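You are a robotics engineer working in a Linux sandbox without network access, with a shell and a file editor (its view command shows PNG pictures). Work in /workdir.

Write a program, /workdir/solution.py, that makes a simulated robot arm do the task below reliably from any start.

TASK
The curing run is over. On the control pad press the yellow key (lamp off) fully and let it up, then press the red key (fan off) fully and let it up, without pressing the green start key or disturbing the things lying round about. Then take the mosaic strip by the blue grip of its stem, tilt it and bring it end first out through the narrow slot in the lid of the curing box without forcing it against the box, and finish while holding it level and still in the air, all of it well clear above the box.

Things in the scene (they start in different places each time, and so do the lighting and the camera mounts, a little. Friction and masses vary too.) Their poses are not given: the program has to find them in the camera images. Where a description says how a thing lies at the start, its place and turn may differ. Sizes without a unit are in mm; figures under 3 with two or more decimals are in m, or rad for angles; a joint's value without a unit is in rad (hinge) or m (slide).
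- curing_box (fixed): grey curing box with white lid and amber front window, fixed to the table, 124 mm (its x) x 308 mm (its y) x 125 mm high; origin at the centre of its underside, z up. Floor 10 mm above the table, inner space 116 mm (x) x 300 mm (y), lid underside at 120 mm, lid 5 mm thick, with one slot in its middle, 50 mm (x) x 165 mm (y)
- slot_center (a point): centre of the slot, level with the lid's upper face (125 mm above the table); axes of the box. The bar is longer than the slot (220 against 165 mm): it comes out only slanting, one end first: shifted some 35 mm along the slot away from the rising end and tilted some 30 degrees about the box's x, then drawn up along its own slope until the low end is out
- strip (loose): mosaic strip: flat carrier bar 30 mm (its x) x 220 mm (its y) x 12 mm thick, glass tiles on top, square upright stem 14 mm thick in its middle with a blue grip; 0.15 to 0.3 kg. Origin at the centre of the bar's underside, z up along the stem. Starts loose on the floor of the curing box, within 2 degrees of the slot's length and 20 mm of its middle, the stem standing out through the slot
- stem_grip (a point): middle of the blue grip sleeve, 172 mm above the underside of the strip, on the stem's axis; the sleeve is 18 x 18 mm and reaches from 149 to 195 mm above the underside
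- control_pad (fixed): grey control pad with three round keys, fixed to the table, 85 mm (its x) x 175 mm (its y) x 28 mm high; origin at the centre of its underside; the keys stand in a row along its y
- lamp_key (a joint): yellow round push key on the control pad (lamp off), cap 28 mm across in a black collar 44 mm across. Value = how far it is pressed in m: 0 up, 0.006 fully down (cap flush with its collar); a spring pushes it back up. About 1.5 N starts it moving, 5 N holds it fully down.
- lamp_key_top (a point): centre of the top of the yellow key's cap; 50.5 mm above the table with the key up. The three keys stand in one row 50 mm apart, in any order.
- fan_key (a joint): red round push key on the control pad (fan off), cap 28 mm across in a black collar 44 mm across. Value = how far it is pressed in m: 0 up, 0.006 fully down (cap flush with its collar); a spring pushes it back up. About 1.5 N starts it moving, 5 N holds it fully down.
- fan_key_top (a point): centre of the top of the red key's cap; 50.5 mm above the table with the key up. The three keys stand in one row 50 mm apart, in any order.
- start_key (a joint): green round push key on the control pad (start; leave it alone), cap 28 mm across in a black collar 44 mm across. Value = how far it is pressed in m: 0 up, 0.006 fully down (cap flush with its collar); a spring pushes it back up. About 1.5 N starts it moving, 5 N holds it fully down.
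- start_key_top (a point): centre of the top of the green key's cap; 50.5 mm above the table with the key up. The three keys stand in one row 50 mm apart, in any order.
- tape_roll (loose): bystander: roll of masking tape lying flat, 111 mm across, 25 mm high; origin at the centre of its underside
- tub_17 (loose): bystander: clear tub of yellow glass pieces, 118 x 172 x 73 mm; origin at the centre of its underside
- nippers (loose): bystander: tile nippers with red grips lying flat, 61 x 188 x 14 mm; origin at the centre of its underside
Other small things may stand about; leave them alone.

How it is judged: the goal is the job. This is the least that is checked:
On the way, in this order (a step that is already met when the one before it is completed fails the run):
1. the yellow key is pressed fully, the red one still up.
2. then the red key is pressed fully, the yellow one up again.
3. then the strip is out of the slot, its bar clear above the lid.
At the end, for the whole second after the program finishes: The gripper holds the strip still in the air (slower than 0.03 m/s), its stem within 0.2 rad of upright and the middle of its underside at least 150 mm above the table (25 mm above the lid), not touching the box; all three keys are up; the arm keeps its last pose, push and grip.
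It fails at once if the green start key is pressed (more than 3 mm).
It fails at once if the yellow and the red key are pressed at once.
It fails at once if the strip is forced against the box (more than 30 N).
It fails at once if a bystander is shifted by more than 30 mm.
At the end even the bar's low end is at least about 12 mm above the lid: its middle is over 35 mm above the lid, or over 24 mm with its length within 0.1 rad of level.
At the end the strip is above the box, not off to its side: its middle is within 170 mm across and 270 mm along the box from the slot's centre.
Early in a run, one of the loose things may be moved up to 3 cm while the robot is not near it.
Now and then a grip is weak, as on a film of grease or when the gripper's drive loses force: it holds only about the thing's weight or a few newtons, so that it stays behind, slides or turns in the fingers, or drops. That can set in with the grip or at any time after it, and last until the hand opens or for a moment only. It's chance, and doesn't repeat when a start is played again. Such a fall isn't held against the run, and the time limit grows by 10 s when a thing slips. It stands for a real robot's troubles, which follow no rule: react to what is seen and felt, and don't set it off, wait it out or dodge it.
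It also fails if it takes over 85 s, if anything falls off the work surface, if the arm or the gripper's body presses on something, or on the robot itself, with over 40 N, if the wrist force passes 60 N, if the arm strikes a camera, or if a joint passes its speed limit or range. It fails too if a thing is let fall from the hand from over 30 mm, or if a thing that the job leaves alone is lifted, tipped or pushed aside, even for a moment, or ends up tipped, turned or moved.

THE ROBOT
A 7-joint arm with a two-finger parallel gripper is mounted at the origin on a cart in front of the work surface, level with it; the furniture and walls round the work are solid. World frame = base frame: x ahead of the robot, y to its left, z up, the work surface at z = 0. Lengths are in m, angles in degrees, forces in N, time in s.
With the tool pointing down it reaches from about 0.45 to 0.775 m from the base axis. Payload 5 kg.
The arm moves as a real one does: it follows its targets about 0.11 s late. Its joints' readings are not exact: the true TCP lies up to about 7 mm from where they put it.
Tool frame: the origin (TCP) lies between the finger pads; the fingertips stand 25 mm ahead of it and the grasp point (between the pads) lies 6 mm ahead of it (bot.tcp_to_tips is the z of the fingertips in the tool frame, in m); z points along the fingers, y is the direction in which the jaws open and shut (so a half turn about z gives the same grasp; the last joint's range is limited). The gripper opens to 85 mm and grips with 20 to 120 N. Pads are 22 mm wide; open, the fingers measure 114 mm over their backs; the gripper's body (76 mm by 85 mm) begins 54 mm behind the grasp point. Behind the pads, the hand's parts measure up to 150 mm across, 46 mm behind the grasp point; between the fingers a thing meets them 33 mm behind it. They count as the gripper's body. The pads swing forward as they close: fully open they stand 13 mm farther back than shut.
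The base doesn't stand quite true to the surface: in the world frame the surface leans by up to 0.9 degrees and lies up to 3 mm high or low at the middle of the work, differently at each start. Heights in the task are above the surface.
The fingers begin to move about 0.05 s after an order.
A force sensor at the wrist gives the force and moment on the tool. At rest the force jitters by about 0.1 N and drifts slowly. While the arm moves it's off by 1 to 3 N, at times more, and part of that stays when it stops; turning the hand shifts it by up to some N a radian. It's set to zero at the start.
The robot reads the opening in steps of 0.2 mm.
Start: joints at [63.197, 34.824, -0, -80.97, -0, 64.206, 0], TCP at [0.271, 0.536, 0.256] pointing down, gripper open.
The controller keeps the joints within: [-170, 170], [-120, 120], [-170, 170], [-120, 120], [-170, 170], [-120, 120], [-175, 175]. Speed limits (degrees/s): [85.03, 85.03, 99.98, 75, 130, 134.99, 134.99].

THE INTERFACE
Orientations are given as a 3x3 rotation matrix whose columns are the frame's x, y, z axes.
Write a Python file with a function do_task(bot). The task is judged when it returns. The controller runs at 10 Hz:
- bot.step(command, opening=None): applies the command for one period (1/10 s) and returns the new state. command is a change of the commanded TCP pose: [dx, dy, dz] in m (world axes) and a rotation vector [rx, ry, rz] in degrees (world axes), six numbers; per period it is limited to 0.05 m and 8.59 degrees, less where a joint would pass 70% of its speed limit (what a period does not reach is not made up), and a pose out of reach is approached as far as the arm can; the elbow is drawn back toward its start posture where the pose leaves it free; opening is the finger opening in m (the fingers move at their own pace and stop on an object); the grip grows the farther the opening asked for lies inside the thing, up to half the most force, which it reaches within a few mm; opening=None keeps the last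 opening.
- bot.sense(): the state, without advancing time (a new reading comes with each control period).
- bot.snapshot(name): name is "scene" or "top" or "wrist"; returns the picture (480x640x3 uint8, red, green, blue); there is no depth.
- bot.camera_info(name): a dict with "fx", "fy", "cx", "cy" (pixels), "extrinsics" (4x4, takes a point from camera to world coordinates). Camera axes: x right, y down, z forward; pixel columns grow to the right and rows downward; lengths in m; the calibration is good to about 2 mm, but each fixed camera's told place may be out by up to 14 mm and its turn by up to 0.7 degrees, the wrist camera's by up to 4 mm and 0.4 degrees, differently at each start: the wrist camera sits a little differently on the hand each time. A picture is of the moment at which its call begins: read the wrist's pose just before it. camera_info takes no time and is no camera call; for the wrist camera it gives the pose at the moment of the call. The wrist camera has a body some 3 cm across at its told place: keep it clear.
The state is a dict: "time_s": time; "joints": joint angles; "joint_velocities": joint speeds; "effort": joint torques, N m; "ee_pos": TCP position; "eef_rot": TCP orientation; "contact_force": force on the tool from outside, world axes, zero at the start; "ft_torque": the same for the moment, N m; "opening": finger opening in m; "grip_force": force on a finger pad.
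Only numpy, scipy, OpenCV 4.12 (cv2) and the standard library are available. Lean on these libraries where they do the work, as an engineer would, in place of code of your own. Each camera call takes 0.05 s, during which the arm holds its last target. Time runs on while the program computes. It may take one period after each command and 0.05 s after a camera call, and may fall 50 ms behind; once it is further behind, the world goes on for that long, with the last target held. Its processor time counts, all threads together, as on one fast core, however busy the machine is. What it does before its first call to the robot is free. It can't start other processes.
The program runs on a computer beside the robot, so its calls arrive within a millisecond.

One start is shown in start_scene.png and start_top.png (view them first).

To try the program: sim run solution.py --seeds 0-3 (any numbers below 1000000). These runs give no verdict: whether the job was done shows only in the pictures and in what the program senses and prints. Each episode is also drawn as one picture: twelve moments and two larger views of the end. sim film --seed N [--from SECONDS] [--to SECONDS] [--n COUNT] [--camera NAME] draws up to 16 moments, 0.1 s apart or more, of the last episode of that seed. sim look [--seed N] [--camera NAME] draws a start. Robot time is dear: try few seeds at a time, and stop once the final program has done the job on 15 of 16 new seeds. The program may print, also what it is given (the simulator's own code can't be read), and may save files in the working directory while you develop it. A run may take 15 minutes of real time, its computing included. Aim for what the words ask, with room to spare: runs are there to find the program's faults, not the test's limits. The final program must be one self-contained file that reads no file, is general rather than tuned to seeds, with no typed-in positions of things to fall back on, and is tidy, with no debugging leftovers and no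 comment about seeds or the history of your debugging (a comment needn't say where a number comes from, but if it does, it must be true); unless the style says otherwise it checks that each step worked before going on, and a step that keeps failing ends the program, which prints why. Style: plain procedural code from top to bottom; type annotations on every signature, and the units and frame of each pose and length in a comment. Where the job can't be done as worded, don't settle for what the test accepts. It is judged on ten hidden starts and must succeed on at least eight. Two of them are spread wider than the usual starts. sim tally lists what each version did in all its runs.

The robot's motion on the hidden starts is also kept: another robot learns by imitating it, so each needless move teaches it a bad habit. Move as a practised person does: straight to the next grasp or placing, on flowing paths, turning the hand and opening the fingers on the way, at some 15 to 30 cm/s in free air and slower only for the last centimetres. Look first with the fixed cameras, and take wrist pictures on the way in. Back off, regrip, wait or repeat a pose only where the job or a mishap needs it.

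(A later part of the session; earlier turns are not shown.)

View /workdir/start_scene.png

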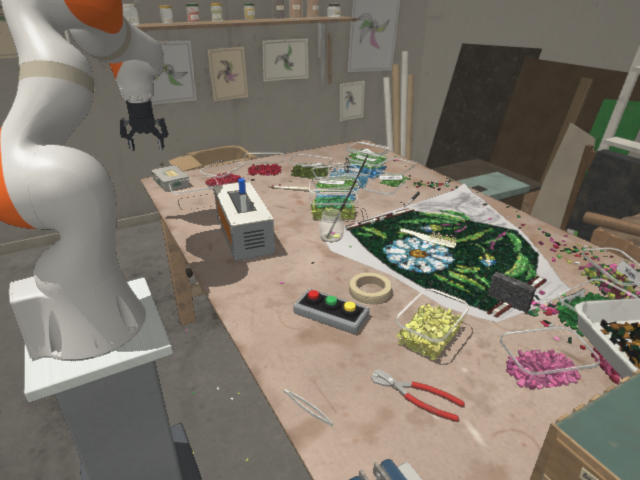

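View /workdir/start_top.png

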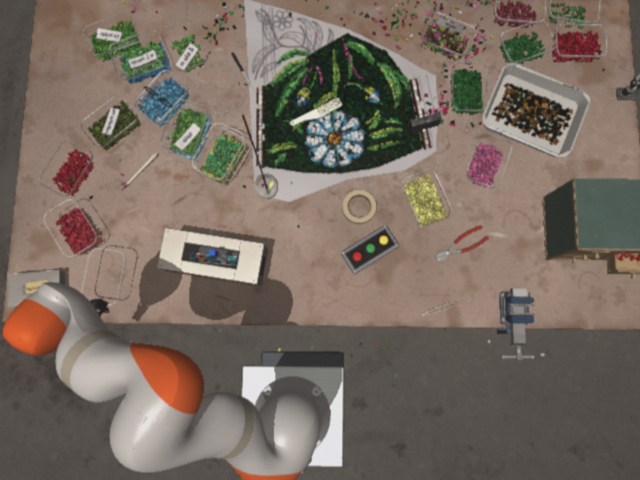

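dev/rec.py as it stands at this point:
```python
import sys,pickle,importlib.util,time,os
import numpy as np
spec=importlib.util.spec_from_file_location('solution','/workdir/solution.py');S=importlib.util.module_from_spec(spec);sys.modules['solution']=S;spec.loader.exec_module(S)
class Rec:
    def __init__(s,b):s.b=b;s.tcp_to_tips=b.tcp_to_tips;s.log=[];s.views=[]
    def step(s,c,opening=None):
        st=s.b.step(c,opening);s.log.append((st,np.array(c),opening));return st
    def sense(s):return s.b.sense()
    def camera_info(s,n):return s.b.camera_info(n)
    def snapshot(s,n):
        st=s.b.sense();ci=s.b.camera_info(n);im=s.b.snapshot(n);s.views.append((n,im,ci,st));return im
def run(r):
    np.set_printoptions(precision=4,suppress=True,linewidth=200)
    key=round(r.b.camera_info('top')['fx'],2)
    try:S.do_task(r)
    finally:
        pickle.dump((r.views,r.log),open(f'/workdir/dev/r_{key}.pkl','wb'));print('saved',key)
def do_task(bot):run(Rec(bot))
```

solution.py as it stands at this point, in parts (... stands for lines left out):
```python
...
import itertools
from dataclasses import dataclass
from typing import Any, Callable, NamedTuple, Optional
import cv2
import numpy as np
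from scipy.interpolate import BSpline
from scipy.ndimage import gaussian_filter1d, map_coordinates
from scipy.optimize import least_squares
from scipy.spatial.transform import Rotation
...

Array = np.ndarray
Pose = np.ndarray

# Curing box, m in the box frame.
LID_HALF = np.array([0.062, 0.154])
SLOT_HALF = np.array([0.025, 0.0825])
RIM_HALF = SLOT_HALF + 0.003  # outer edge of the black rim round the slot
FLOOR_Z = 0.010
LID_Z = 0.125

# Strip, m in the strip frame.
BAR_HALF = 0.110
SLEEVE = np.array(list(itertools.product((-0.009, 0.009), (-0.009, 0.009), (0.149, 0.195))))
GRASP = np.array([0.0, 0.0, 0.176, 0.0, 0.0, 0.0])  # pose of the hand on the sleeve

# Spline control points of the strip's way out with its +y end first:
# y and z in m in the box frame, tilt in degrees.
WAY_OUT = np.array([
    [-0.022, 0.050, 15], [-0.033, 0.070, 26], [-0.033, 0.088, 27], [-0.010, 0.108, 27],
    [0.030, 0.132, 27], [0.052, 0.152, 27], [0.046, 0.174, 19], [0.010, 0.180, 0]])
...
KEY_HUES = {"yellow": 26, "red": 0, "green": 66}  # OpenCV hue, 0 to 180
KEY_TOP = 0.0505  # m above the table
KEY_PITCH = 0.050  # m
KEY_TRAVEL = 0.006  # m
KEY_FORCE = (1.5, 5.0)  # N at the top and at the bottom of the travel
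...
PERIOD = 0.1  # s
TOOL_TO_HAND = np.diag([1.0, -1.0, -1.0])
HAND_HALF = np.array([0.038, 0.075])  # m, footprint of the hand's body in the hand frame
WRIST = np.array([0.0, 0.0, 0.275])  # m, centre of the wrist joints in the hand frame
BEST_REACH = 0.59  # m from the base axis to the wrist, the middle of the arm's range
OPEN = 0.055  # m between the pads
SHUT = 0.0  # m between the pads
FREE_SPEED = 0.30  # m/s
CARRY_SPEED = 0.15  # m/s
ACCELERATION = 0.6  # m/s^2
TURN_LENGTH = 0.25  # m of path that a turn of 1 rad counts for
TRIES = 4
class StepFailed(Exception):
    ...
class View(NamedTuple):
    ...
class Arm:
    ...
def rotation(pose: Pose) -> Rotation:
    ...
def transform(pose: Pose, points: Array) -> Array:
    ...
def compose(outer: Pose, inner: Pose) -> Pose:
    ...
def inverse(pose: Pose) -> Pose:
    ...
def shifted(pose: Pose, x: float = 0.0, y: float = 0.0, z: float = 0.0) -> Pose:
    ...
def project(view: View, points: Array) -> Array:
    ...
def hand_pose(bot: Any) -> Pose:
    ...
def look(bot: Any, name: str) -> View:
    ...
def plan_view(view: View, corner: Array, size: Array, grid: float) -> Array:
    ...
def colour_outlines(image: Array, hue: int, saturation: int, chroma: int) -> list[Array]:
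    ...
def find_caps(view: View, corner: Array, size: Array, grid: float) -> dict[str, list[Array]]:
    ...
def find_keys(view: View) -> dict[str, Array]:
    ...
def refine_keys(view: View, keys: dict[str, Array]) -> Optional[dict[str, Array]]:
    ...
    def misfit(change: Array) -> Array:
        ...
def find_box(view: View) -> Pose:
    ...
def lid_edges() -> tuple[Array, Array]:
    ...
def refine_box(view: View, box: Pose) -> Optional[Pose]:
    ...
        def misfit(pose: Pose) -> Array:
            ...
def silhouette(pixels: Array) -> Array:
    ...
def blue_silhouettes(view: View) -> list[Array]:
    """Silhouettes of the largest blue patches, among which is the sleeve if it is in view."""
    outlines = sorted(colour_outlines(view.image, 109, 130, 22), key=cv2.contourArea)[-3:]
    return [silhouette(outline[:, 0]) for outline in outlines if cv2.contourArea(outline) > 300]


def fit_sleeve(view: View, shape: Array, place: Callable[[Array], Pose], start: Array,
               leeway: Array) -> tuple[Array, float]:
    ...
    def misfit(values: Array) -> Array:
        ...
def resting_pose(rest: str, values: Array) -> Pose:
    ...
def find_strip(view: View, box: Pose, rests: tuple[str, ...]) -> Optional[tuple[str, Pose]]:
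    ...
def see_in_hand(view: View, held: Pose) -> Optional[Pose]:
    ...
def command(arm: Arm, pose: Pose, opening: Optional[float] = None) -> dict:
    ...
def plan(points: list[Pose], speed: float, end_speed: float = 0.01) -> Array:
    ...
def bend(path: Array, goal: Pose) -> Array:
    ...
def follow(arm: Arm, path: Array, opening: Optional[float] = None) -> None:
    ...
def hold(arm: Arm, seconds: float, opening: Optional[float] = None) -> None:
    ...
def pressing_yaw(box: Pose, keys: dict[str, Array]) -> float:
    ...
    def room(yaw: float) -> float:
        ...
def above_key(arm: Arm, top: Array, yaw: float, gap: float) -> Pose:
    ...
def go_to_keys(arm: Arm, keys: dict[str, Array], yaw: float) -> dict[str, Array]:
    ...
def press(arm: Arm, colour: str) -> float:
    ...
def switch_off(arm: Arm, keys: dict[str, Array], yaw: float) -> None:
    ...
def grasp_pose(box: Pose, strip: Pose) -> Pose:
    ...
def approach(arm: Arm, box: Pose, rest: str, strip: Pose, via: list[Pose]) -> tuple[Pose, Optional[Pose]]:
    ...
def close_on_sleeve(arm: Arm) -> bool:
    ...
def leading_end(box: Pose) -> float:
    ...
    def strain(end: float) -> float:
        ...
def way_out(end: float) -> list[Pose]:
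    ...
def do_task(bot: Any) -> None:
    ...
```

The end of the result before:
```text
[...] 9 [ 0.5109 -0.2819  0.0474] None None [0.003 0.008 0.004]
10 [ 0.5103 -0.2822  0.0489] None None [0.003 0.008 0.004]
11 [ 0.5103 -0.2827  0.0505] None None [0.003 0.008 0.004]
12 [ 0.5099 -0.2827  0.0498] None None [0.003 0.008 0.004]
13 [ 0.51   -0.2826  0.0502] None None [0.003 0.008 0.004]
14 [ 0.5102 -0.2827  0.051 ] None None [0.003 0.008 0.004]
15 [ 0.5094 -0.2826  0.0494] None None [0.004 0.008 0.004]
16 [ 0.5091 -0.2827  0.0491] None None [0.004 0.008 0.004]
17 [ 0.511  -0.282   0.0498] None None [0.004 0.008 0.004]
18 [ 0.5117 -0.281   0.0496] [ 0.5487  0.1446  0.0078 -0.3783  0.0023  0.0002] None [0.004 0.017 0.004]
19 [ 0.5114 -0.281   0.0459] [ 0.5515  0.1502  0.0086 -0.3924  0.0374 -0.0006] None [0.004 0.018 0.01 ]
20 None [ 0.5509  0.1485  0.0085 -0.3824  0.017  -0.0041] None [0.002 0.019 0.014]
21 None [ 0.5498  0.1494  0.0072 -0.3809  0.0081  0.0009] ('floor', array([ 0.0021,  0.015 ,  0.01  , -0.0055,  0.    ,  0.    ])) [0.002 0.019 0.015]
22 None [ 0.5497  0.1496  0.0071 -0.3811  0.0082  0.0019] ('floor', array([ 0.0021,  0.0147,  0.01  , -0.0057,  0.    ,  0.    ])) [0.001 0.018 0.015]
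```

```bash
cd /workdir; sed -i '/across = lines\[-1, usable\] - lines\[0, usable\]/d' solution.py; cd dev; cat > t2.py <<'E'
import pickle,sys,time;sys.path.insert(0,'..')
import solution as S
from solution import *
np.set_printoptions(precision=4,suppress=True,linewidth=200)
views,log=pickle.load(open('ex.pkl','rb'))
V=[View(*v[2],np.zeros(6)) for v in views]
b=find_box(V[0])
for i in (6,7,24):
    v=V[i];bb=refine_box(v,b);P,N=lid_edges();st=np.linspace(-.003,.003,61)
    L=project(v,transform(bb,P+st[:,None,None]*N));pr=map_coordinates(v.image.min(2).astype(float),[L[...,1],L[...,0]],order=1)
    e=st[np.argmax(-gaussian_filter1d(pr,3,axis=0,order=1),0)]*1000
    print([np.median(g).round(2) for g in np.split(e,np.cumsum([24,24,12,12,24,24,12]))])
E
python3 t2.py; cd ..; sim run dev/rec.py --seeds 1
```

```text
[np.float64(-0.3), np.float64(-0.2), np.float64(0.65), np.float64(-0.1), np.float64(-0.8), np.float64(-0.5), np.float64(-0.2), np.float64(-0.2)]
[np.float64(-0.1), np.float64(0.0), np.float64(-0.35), np.float64(-0.25), np.float64(-1.1), np.float64(-0.4), np.float64(-1.5), np.float64(-0.5)]
[np.float64(-0.15), np.float64(0.0), np.float64(-0.3), np.float64(-0.1), np.float64(-1.05), np.float64(-0.4), np.float64(-1.75), np.float64(-0.25)]
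seed 1: stopped at 10.91 s: the program stopped with an error, or used up its computing time (10.91 s, 0.11 s of it while the program computed)
  peaks (forces smoothed over 0.04 s; joint_speed as a share of its limit): {'wrist_N': 16.67, 'joint_speed': 0.4}
  printed:
    Traceback (most recent call last):
      File "/workdir/dev/rec.py", line 18, in do_task
        def do_task(bot):run(Rec(bot))
                         ~~~^^^^^^^^^^
      File "/workdir/dev/rec.py", line 15, in run
        try:S.do_task(r)
            ~~~~~~~~~^^^
      File "/workdir/solution.py", line 529, in do_task
        held = compose(inverse(view.hand), compose(box, strip * [1, 1, 1, 0, 1, 1]))
                                                        ~~~~~~^~~~~~~~~~~~~~~~~~~~
    TypeError: can't multiply sequence by non-int of type 'NoneType'
    {'yellow': array([ 0.4873, -0.1685,  0.0505]), 'red': array([ 0.5257, -0.26  ,  0.0505]), 'green': array([ 0.5068, -0.2143,  0.0505])} [ 0.556   0.16    0.     -0.2443  0.      0.    ]
    keys {'yellow': array([ 0.5054, -0.1862,  0.0507]), 'red': array([ 0.5446, -0.2774,  0.0507]), 'green': array([ 0.5252, -0.2318,  0.0507])}
    keys {'yellow': array([ 0.5052, -0.1867,  0.0496]), 'red': array([ 0.544 , -0.2781,  0.0496]), 'green': array([ 0.5248, -0.2324,  0.0496])}
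    keys {'yellow': array([ 0.5033, -0.1882,  0.049 ]), 'red': array([ 0.5446, -0.2784,  0.049 ]), 'green': array([ 0.5242, -0.2333,  0.049 ])}
       yellow 0.0824 0.0842 0.05
       yellow 0.0808 0.0825 0.75
       yellow 0.0792 0.0808 0.35
       yellow 0.0776 0.0792 0.19
       yellow 0.076 0.0776 -0.39
       yellow 0.0744 0.0761 2.4
       yellow 0.0728 0.0745 3.11
       yellow 0.0722 0.0731 3.81
       yellow 0.0718 0.0724 4.37
       yellow 0.0714 0.072 4.76
       yellow 0.071 0.0716 4.9
       yellow 0.0706 0.0713 14.68
       red 0.0817 0.0834 1.08
       red 0.0801 0.0818 0.14
       red 0.0785 0.0802 0.25
       red 0.0769 0.0786 0.48
       red 0.0753 0.077 2.06
       red 0.0737 0.0754 2.5
       red 0.0721 0.0738 3.85
       red 0.0717 0.0725 4.37
       red 0.0713 0.0719 4.89
       red 0.0709 0.0715 4.93
       red 0.0705 0.0712 13.06
    [ 0.5735  0.1409 -0.0015 -0.2443  0.      0.    ]
    appr 0.159 [ 0.5704  0.1481  0.0029 -0.2064  0.0104  0.0003] None
    appr 0.096 [ 0.5691  0.1479  0.0022 -0.2023 -0.0072  0.0067] None
    appr 0.055 [ 0.5686  0.1487  0.0013 -0.2028 -0.005   0.0072] None
      close 0.049126 0.0 [-0.5542  0.6175 -0.881 ]
      close 0.034342 0.0 [-0.8594  0.3185  0.077 ]
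      close 0.01925 0.0 [-0.8126  0.215  -0.0153]
      close 0.004158 0.0 [-0.8525  0.3506  0.2424]
      close 0.0 0.0 [-0.9982  0.2166  0.1022]
      close 0.0 0.0 [-0.7361  0.266   0.1555]
    False
    [ 0.5684  0.1491  0.0014 -0.2053  0.016   0.0092]
    saved 556.98
seed 1 drawn, picture: /workdir/pics/film_3_1.png
1 run
```

```bash
cd /workdir/dev; sed -i "s/key=round(r.b.camera_info('top')\['fx'\],2)/key=int(abs(r.b.camera_info('top')['extrinsics'][0][3])*1e6)/" rec.py; sed -i 's/SLOT_HALF + 0.003 /SLOT_HALF + 0.0037 /' ../solution.py; cat > u.py <<'E'
import pickle,sys,time;sys.path.insert(0,'/workdir')
import solution as S
from solution import *
np.set_printoptions(precision=4,suppress=True,linewidth=200)
def load(k):
    views,log=pickle.load(open(f'/workdir/dev/r_{k}.pkl','rb'));V=[]
    for n,im,c,s in views:
        V.append(View(im,np.array([[c['fx'],0,c['cx']],[0,c['fy'],c['cy']],[0,0,1]]),np.array(c['extrinsics']),np.r_[s['ee_pos'],Rotation.from_matrix(s['eef_rot']@TOOL_TO_HAND).as_euler('ZXY')]))
    return V,log
def sheet(V,w=3,sc=1,crop=None,out='/workdir/dev/m.png'):
    im=[]
    for v in V:
        a=np.ascontiguousarray(v.image[...,::-1])
        cv2.drawContours(a,colour_outlines(v.image,109,130,22),-1,(0,0,255),1)
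        if crop:a=a[crop[0]:crop[1],crop[2]:crop[3]]
        im.append(cv2.resize(a,None,fx=sc,fy=sc))
    while len(im)%w:im.append(im[0]*0)
    cv2.imwrite(out,np.vstack([np.hstack(im[i:i+w]) for i in range(0,len(im),w)]))
E
python3 -c "
from u import *
V,_=load('556.98');sheet(V[2:],2)"
```

View /workdir/dev/m.png

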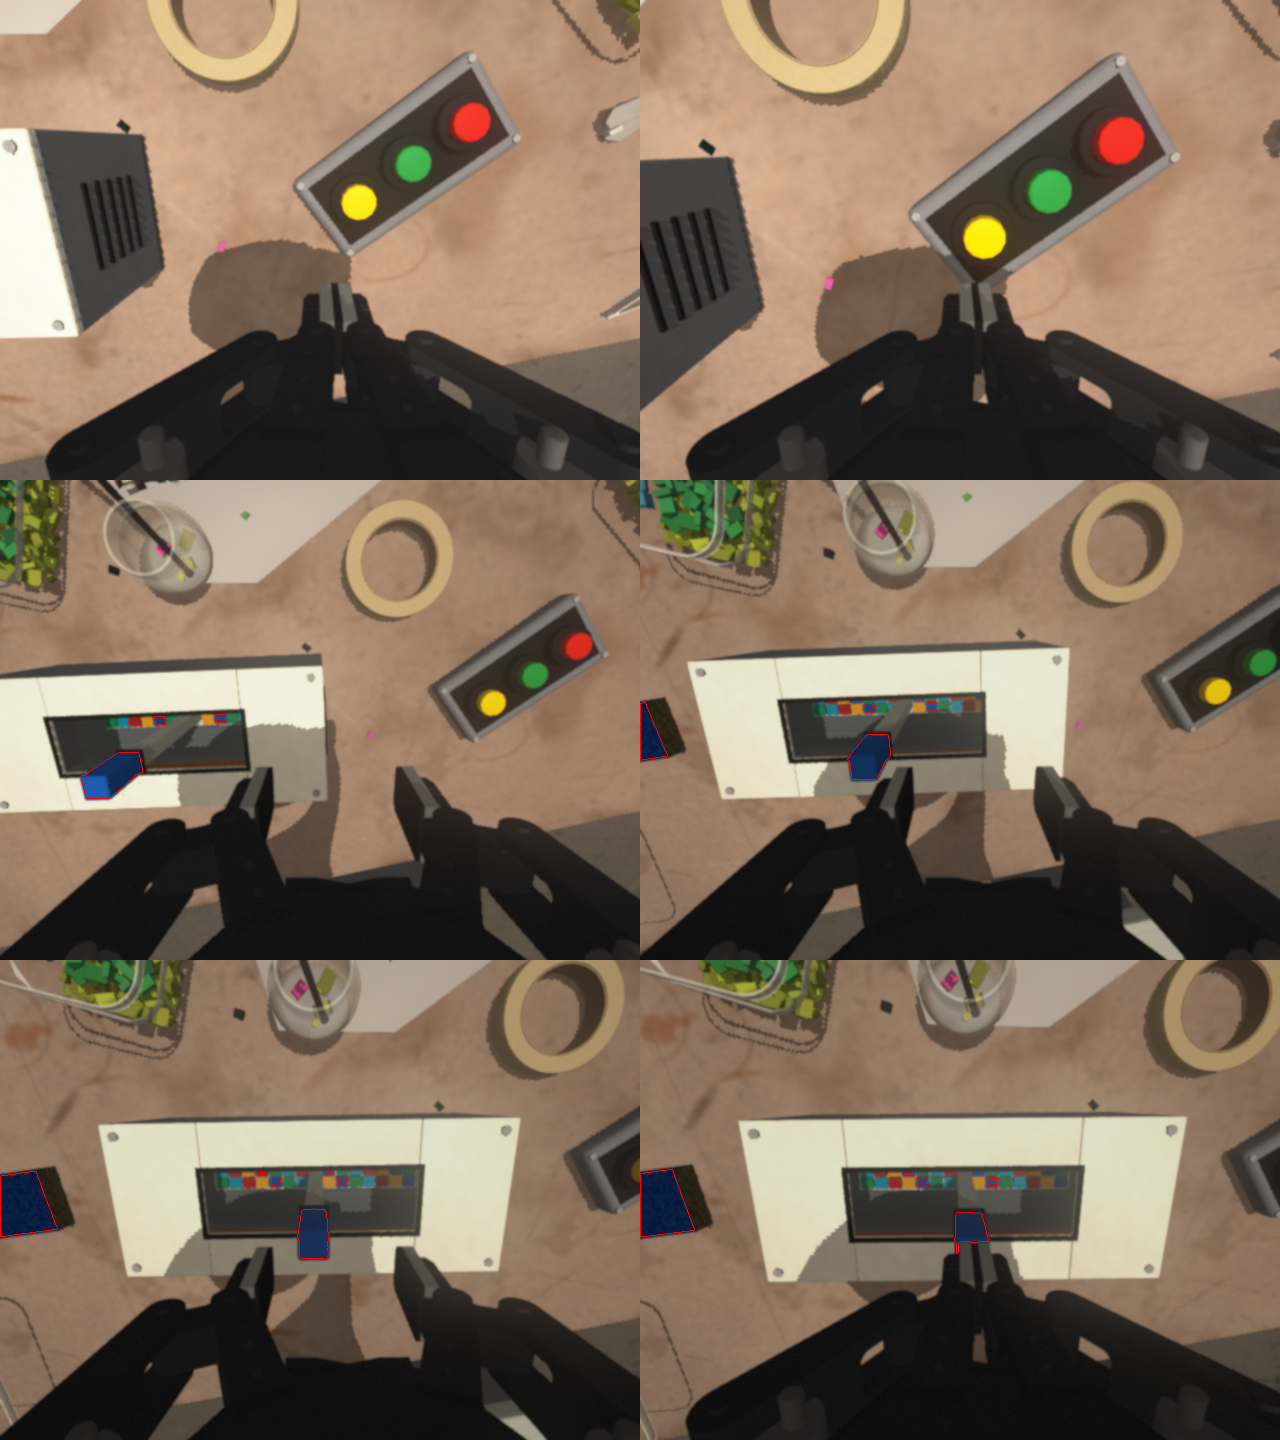

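```bash
cd /workdir/dev; cat > t3.py <<'E'
from u import *
V,_=load('556.98');b=np.array([0.5686,0.1487,0.0013,-0.2028,0,0])
views,log=pickle.load(open('ex.pkl','rb'));W=[View(*v[2],np.zeros(6)) for v in views]
for vs,b in ((V[4:7],b),([W[i] for i in (6,7,8,9,22,23,24)],np.array([ 0.5497,0.1496,0.0071,-0.3811,0,0]))):
  D=[]
  for v in vs:
    bb=refine_box(v,b)
    r=[(fit_sleeve(v,sh,lambda q:compose(bb,resting_pose('floor',q)),np.zeros(3),np.array([.01,.04,.05])),sh) for sh in blue_silhouettes(v)]
    (q,e),sh=min(r,key=lambda a:a[0][1]);print(bb,q,e,(silhouette(project(v,transform(compose(bb,resting_pose('floor',q)),SLEEVE)))-sh).round(1));D.append((v,bb,sh))
  def f(p):
    C=np.array(list(itertools.product((-p[3],p[3]),(-p[3],p[3]),(p[4],p[5]))))
    return np.concatenate([silhouette(project(v,transform(compose(bb,resting_pose('floor',p[:3])),C)))-sh for v,bb,sh in D])
  r=least_squares(f,[0,0,0,.009,.149,.195],loss='soft_l1');print(r.x,r.fun.std())
E
python3 t3.py
```

```text
[ 0.5705  0.1468  0.003  -0.2036 -0.0012 -0.0046] [-0.0004 -0.0039 -0.0406] 3.496734529576011 [3.6 2.7 1.4 3.8 3.  4.  4.4 3.6 2.8 2.6 2.1 2.5 3.  4.3 5.  4.8]
[ 0.5694  0.1481  0.0018 -0.2034 -0.0003  0.002 ] [-0.0007 -0.0036 -0.0346] 2.96745048526062 [1.6 0.9 3.4 3.  2.3 3.3 3.8 3.2 0.8 2.4 2.  3.  2.9 3.9 4.4 3.6]
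[ 0.5689  0.1488  0.0013 -0.2038  0.004   0.0035] [-0.001  -0.0029 -0.0164] 3.630363469628262 [0.5 3.4 4.1 3.7 2.7 3.8 4.2 3.5 0.9 2.9 4.6 4.6 2.8 4.7 4.8 3.6]
[-0.0013 -0.0029  0.0246  0.008   0.1516  0.1921] 0.7296708081114586
[ 0.5497  0.1495  0.0069 -0.3831  0.0153  0.0021] [0.0043 0.017  0.0321] 2.412231000771566 [-2.4 -1.2 -1.  -2.3 -3.9 -3.2 -1.6  0.2  0.9 -2.  -2.6 -3.3 -3.6 -3.7  0.3  0.8]
[ 0.5508  0.1493  0.0072 -0.3823  0.0176 -0.0059] [0.003  0.0165 0.0211] 2.4109100348281554 [ 0.2  2.7  3.   2.4  1.4  2.3  2.9  2.8 -0.1  1.8  2.9  3.2  2.3  3.2  2.7  1.6]
[ 0.5509  0.149   0.0073 -0.3819  0.017  -0.0073] [ 0.0027  0.0162 -0.0072] 2.575865869685722 [0.3 2.5 2.7 2.5 1.9 2.8 3.2 3.  0.6 1.2 2.9 3.1 2.8 3.4 3.4 2.3]
[ 0.5506  0.1482  0.0081 -0.3819  0.0128 -0.0055] [ 0.0024  0.0155 -0.0098] 2.9315799452862175 [2.1 1.8 3.  3.2 1.9 2.9 3.5 3.3 2.4 2.1 1.7 3.  2.1 3.9 4.5 3.6]
[ 0.5509  0.1486  0.0083 -0.3823  0.0139 -0.0062] [ 0.0026  0.0157 -0.0069] 2.863971803807746 [1.4 1.2 3.5 3.3 1.6 2.8 3.6 3.3 1.4 1.9 2.  3.3 2.3 3.6 4.4 3.4]
[ 0.5503  0.1495  0.0073 -0.3823  0.0164 -0.0038] [ 0.0026  0.0164 -0.0066] 2.4236203770368996 [0.3 2.4 3.2 2.9 1.3 2.1 2.6 2.7 1.1 1.4 2.9 3.2 2.3 2.9 3.1 1.7]
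[ 0.5504  0.1497  0.0072 -0.3831  0.0181 -0.0041] [ 0.0027  0.0163 -0.0067] 2.5842323675983643 [0.2 2.7 3.2 2.6 1.7 2.6 3.1 3.  0.2 1.6 2.9 3.5 2.8 3.2 3.1 1.9]
[0.0021 0.0162 0.0479 0.0084 0.1528 0.1916] 1.7911741933043428
```

```bash
cd /workdir/dev; sed -i 's/colour_outlines(view.image, 109, 130, 22)/colour_outlines(view.image, 109, 85, 24)/; s/return \[silhouette(outline\[:, 0\]) for/return [silhouette(outline[:, 0]) + 0.5 for/' ../solution.py; sed -i 's/109,130,22/109,85,24/' u.py; python3 t3.py; python3 -c "
from u import *
V,_=load('556.98')
cv2.imwrite('m.png',np.hstack([cv2.resize(np.clip(V[4].image[260:330,70:160,::-1]*1.6,0,255).astype('uint8'),None,fx=7,fy=7,interpolation=cv2.INTER_CUBIC),cv2.resize(np.clip(V[6].image[235:305,270:360,::-1]*1.6,0,255).astype('uint8'),None,fx=7,fy=7,interpolation=cv2.INTER_CUBIC)]))"
```

View /workdir/dev/m.png

```text
[ 0.5705  0.1468  0.003  -0.2036 -0.0012 -0.0046] [-0.0005 -0.0037 -0.0406] 2.689156685062313 [2.9 2.1 1.  2.8 1.7 2.9 3.5 2.9 2.4 2.2 1.5 1.5 1.3 3.5 4.3 3.7]
[ 0.5694  0.1481  0.0018 -0.2034 -0.0003  0.002 ] [-0.001  -0.0035 -0.0347] 2.220372319680438 [1.  0.6 2.3 2.5 1.2 2.3 3.  2.7 0.5 1.9 1.3 1.8 2.  3.  3.5 2.8]
[ 0.5689  0.1488  0.0013 -0.2038  0.004   0.0035] [-0.001  -0.003  -0.0164] 2.486933922846677 [0.1 2.5 3.  2.9 1.2 2.7 3.  2.4 0.2 1.8 3.3 3.1 2.3 3.3 3.  2. ]
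[-0.0013 -0.003   0.0223  0.0084  0.1515  0.1925] 0.5387672955004746
[ 0.5497  0.1495  0.0069 -0.3831  0.0153  0.0021] [0.0043 0.0169 0.0418] 2.9890805298717242 [-2.8 -2.  -1.4 -3.2 -4.6 -3.7 -2.3 -0.3  1.1 -3.  -3.9 -4.3 -4.1 -4.1  0.   0.1]
[ 0.5508  0.1493  0.0072 -0.3823  0.0176 -0.0059] [0.0026 0.0165 0.0185] 1.6620078363095538 [-0.3  2.   2.2  1.5  0.5  1.8  2.1  1.8 -0.6  1.3  2.   2.2  1.3  2.2  1.8  0.9]
[ 0.5509  0.149   0.0073 -0.3819  0.017  -0.0073] [ 0.0025  0.0165 -0.0072] 1.902280878265885 [-0.6  1.7  2.2  2.2  0.8  1.9  2.5  2.2 -0.6  0.7  2.4  2.4  1.9  2.4  2.4  1.3]
[ 0.5506  0.1482  0.0081 -0.3819  0.0128 -0.0055] [ 0.002   0.0157 -0.0074] 2.306300828793561 [1.5 0.9 2.8 2.6 1.  2.5 2.8 2.4 2.2 1.6 1.  2.1 2.1 3.1 3.5 2.8]
[ 0.5509  0.1486  0.0083 -0.3823  0.0139 -0.0062] [ 0.0024  0.0159 -0.0062] 2.1179868785580975 [0.6 0.3 2.3 2.  1.5 2.4 2.9 2.7 0.3 0.7 1.5 2.2 1.6 3.2 3.5 2.5]
[ 0.5503  0.1495  0.0073 -0.3823  0.0164 -0.0038] [ 0.0022  0.0163 -0.0066] 1.7736081244418687 [-0.   1.9  2.4  2.   0.3  1.5  2.3  2.2  0.4  0.7  2.   2.4  1.4  2.1  2.4  1.2]
[ 0.5504  0.1497  0.0072 -0.3831  0.0181 -0.0041] [ 0.0024  0.0163 -0.0067] 1.8334860928367758 [-0.3  1.6  2.4  2.2  0.7  1.6  2.2  2.3 -0.3  0.9  2.1  2.5  1.8  2.3  2.3  1.2]
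[0.0022 0.0162 0.0531 0.0088 0.1532 0.1924] 1.813927231984165
```

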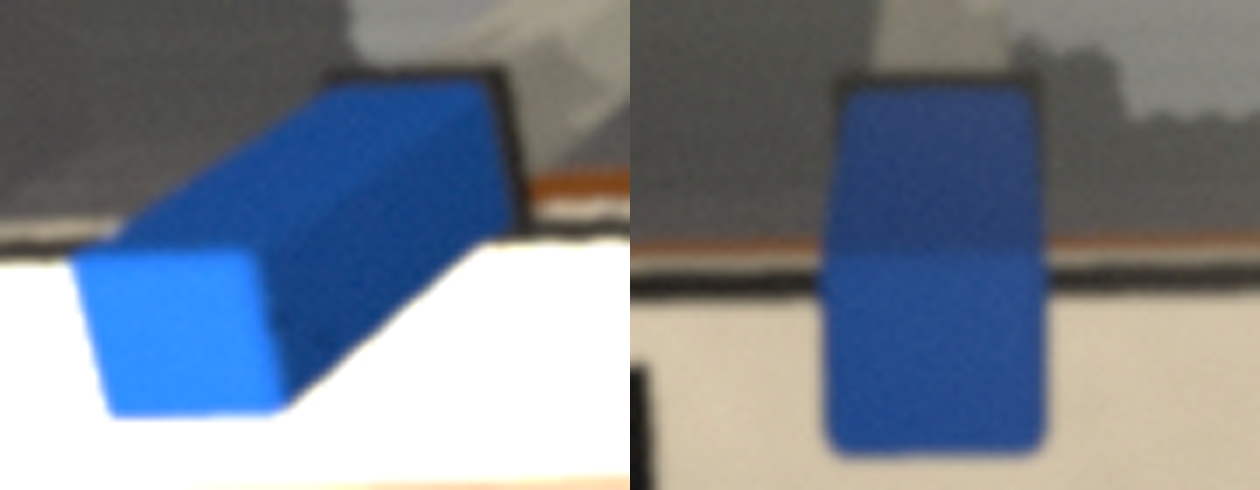

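```bash
cd /workdir; sed -i 's/^SLEEVE = .*/SLEEVE = np.array(list(itertools.product((-0.0086, 0.0086), (-0.0086, 0.0086), (0.152, 0.193))))/; s/0.0, 0.0, 0.176,/0.0, 0.0, 0.178,/' solution.py; sim run dev/rec.py --seeds 1 | grep -v '^       \(yellow\|red\)'
```

```text
seed 1: ran (17.11 s, 0.11 s of it while the program computed)
  peaks (forces smoothed over 0.04 s; joint_speed as a share of its limit): {'wrist_N': 16.67, 'joint_speed': 0.44}
  printed:
    {'yellow': array([ 0.4873, -0.1685,  0.0505]), 'red': array([ 0.5257, -0.26  ,  0.0505]), 'green': array([ 0.5068, -0.2143,  0.0505])} [ 0.556   0.16    0.     -0.2443  0.      0.    ]
    keys {'yellow': array([ 0.5054, -0.1862,  0.0507]), 'red': array([ 0.5446, -0.2774,  0.0507]), 'green': array([ 0.5252, -0.2318,  0.0507])}
    keys {'yellow': array([ 0.5052, -0.1867,  0.0496]), 'red': array([ 0.544 , -0.2781,  0.0496]), 'green': array([ 0.5248, -0.2324,  0.0496])}
    keys {'yellow': array([ 0.5033, -0.1882,  0.049 ]), 'red': array([ 0.5446, -0.2784,  0.049 ]), 'green': array([ 0.5242, -0.2333,  0.049 ])}
    [ 0.5735  0.1409 -0.0015 -0.2443  0.      0.    ]
    appr 0.158 [ 0.5708  0.1468  0.0029 -0.2036 -0.0003 -0.0072] ('floor', array([-0.0005, -0.0031,  0.01  , -0.0018,  0.    ,  0.    ]))
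    appr 0.096 [ 0.5696  0.1481  0.0018 -0.2035 -0.0004  0.001 ] ('floor', array([-0.001 , -0.0033,  0.01  ,  0.0069,  0.    ,  0.    ]))
    appr 0.055 [ 0.5691  0.1487  0.0013 -0.2037  0.003   0.0019] ('floor', array([-0.0012, -0.0031,  0.01  ,  0.0069,  0.    ,  0.    ]))
    appr 0.022 [ 0.5689  0.1486  0.0011 -0.2031  0.0026  0.0012] ('floor', array([-0.0013, -0.0033,  0.01  ,  0.0065,  0.    ,  0.    ]))
      close 0.049126 0.0 [-0.978   0.2639 -0.3083]
      close 0.034342 0.0 [-0.9454  0.0702 -0.0115]
      close 0.01925 0.0 [-0.1866 -0.2462  0.0795]
      close 0.017248 59.24118518829346 [-0.3202 -0.017   2.6677]
      close 0.017248 59.24214005470276 [-0.421  -0.0426  2.903 ]
    True
    [ 0.5681  0.1486  0.0013 -0.204   0.0101  0.0062]
    [-0.0002 -0.0001 -0.1781  0.     -0.0001  0.0003]
       inhand [  -0.2    1.9 -177.2] 0.77
    [-0.0011 -0.0032  0.0129  0.      0.0015  0.    ] [-1.1855 -0.2419 -3.0594] [-0.0054  0.0006  0.0025] 0.017248 58.69213879108429
    [-0.0006 -0.0041  0.0201  0.      0.0179  0.    ] [-0.398   0.9282 -3.1422] [ 0.0488 -0.0018 -0.0084] 0.017248 58.67962181568146
       inhand [  -0.2    1.9 -177.2] 0.77
    [-0.0002 -0.0069  0.0285  0.      0.0593  0.    ] [-1.0406  3.1306 -2.4236] [ 0.1021 -0.0023  0.0129] 0.017248 58.618004322052
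    [-0.0001 -0.0105  0.0352  0.      0.1093  0.    ] [ 0.8978 -0.2153 -2.39  ] [-0.0574 -0.0026 -0.0092] 0.017248 58.61535608768463
       inhand [  -0.2    1.9 -177.2] 0.77
    [-0.     -0.0142  0.0408  0.      0.1611  0.    ] [-0.3529  2.7014 -3.1934] [-0.08    0.0239 -0.0133] 0.017248 58.4928023815155
    [-0.     -0.0179  0.0459  0.      0.2137  0.    ] [-0.8336  1.8075 -2.2969] [-0.2908  0.0576  0.    ] 0.017248 58.48523497581482
       inhand [  -0.2    1.9 -177.4] 0.86
    [ 0.     -0.0215  0.051   0.      0.2666  0.    ] [-1.005   1.8098 -1.586 ] [-0.2843  0.0668 -0.0062] 0.017248 58.49077820777893
    [ 0.     -0.025   0.0563  0.      0.3192  0.    ] [-1.8404  0.7869 -0.5804] [-0.4777  0.0907 -0.0033] 0.017248 58.4747439622879
       inhand [  -0.2    1.8 -177.5] 0.8
    [ 0.     -0.0282  0.0621  0.      0.3714  0.    ] [-0.6514  1.6397 -1.7851] [-0.5032  0.0926 -0.009 ] 0.017248 58.49635899066925
    [ 0.     -0.031   0.0691  0.      0.4214  0.    ] [-1.8271 -0.3721 -1.3323] [-0.6994  0.1548  0.    ] 0.017248 58.50302696228027
       inhand [  -0.2    1.8 -177.5] 0.8
    [ 0.     -0.0324  0.0775  0.      0.4551  0.    ] [-0.2035  0.5622 -3.281 ] [-0.7554  0.1681  0.0165] 0.017248 58.51467847824097
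    [ 0.     -0.0303  0.0863  0.      0.4672  0.    ] [-1.4935 -2.5941 -2.6582] [-0.9337  0.2066 -0.0004] 0.017248 58.539002537727356
       inhand [  -0.3    1.8 -177.6] 0.81
    [ 0.     -0.0221  0.0968  0.      0.4707  0.    ] [-2.0158 -1.1931 -3.8714] [-0.9933  0.2254  0.0068] 0.017248 58.5354870557785
    [ 0.     -0.0109  0.106   0.      0.4712  0.    ] [-0.5094 -0.3402 -3.425 ] [-0.9253  0.2089 -0.0024] 0.017248 58.52889060974121
       inhand [  -0.3    1.9 -177.6] 0.82
    [0.     0.0012 0.1143 0.     0.4712 0.    ] [-1.5426 -1.9982 -4.2032] [-0.9883  0.2187  0.0058] 0.017248 58.53139936923981
    [0.     0.0134 0.1222 0.     0.4712 0.    ] [-1.2814 -0.4585 -2.8786] [-0.8814  0.1888  0.0051] 0.017248 58.52604568004608
       inhand [  -0.3    1.9 -177.5] 0.81
    [0.     0.0256 0.1303 0.     0.4712 0.    ] [-0.513  -1.6354 -3.4885] [-0.9874  0.2201  0.0034] 0.017248 58.531649708747864
    [0.     0.0371 0.1393 0.     0.4695 0.    ] [-0.4076 -0.515  -2.8928] [-0.8829  0.1897  0.0065] 0.017248 58.52704346179962
       inhand [  -0.3    1.9 -177.5] 0.81
    [0.     0.0443 0.148  0.     0.4563 0.    ] [-0.9396 -1.641  -4.2678] [-0.9645  0.2074 -0.0003] 0.017248 58.53367567062378
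    [0.     0.0473 0.1566 0.     0.4259 0.    ] [-0.6856 -1.1965 -3.5962] [-0.8443  0.174   0.0007] 0.017248 58.53993594646454
       inhand [  -0.2    1.9 -177.4] 0.76
    [0.     0.0461 0.1637 0.     0.3791 0.    ] [-0.944  -0.8823 -3.1243] [-0.854   0.1931  0.0122] 0.017248 58.6304497718811
    [0.     0.0424 0.1684 0.     0.3258 0.    ] [-1.5192 -1.0765 -1.2563] [-0.6714  0.1323  0.0139] 0.017248 58.637534379959106
       inhand [  -0.3    1.9 -177.6] 0.82
    [0.     0.0378 0.1716 0.     0.272  0.    ] [-1.3419 -0.5473 -3.139 ] [-0.6448  0.1385  0.0112] 0.017248 58.607853055000305
    [0.     0.0327 0.1741 0.     0.2181 0.    ] [-1.2479  0.5936 -3.2993] [-0.5168  0.1036  0.0022] 0.017248 58.57503890991211
       inhand [  -0.2    1.8 -177.5] 0.8
    [0.     0.0273 0.176  0.     0.1643 0.    ] [-0.8174 -1.2165 -2.9407] [-0.4439  0.1073 -0.0024] 0.017248 58.58718395233154
    [0.     0.0218 0.1776 0.     0.111  0.    ] [-0.4898  0.1729 -2.5601] [-0.3213  0.066   0.0059] 0.017248 58.566577434539795
       inhand [  -0.3    1.9 -177.5] 0.87
    [0.     0.0171 0.1787 0.     0.0656 0.    ] [-1.2057 -0.9354 -2.1834] [-0.2548  0.057  -0.0045] 0.017248 58.55643332004547
    [0.     0.0141 0.1793 0.     0.0376 0.    ] [-0.9101 -0.2614 -1.7489] [-0.1261  0.0306 -0.0167] 0.017248 58.56699764728546
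       inhand [  -0.2    1.9 -177.3] 0.79
    [0.     0.0126 0.1795 0.     0.0237 0.    ] [-1.1255 -0.0485 -2.3625] [-0.0761  0.0206 -0.0229] 0.017402 45.190481543540955
    [0.     0.0113 0.1798 0.     0.0119 0.    ] [-0.9104  0.4093 -2.8116] [-0.0555  0.0204  0.0052] 0.017402 44.34917628765106
       inhand [  -0.3    1.9 -177.4] 0.85
    [0.   0.01 0.18 0.   0.   0.  ] [-0.7754 -0.2533 -2.2493] [-0.0273  0.0147  0.0006] 0.017402 44.32488441467285
    saved 309174
seed 1 drawn, picture: /workdir/pics/film_4_1.png
1 run
```

View /workdir/pics/film_4_1.png

```bash
cd /workdir/dev; python3 -c "
from u import *
V,_=load('309174');print(len(V));sheet(V[7::2][:9],3,.8)"
```

View /workdir/dev/m.png

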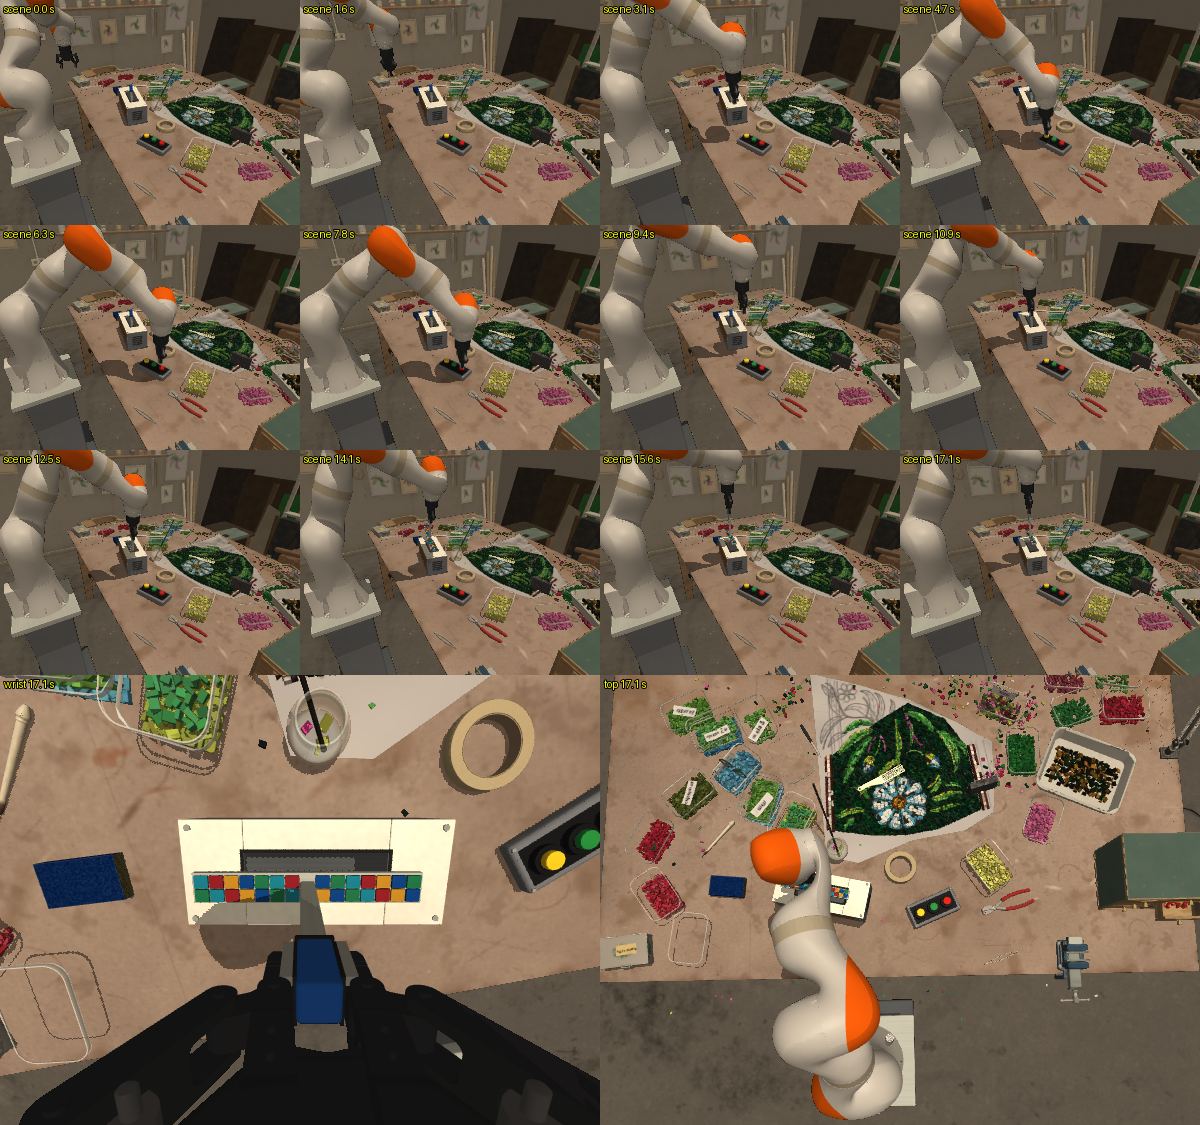

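```text
24
```

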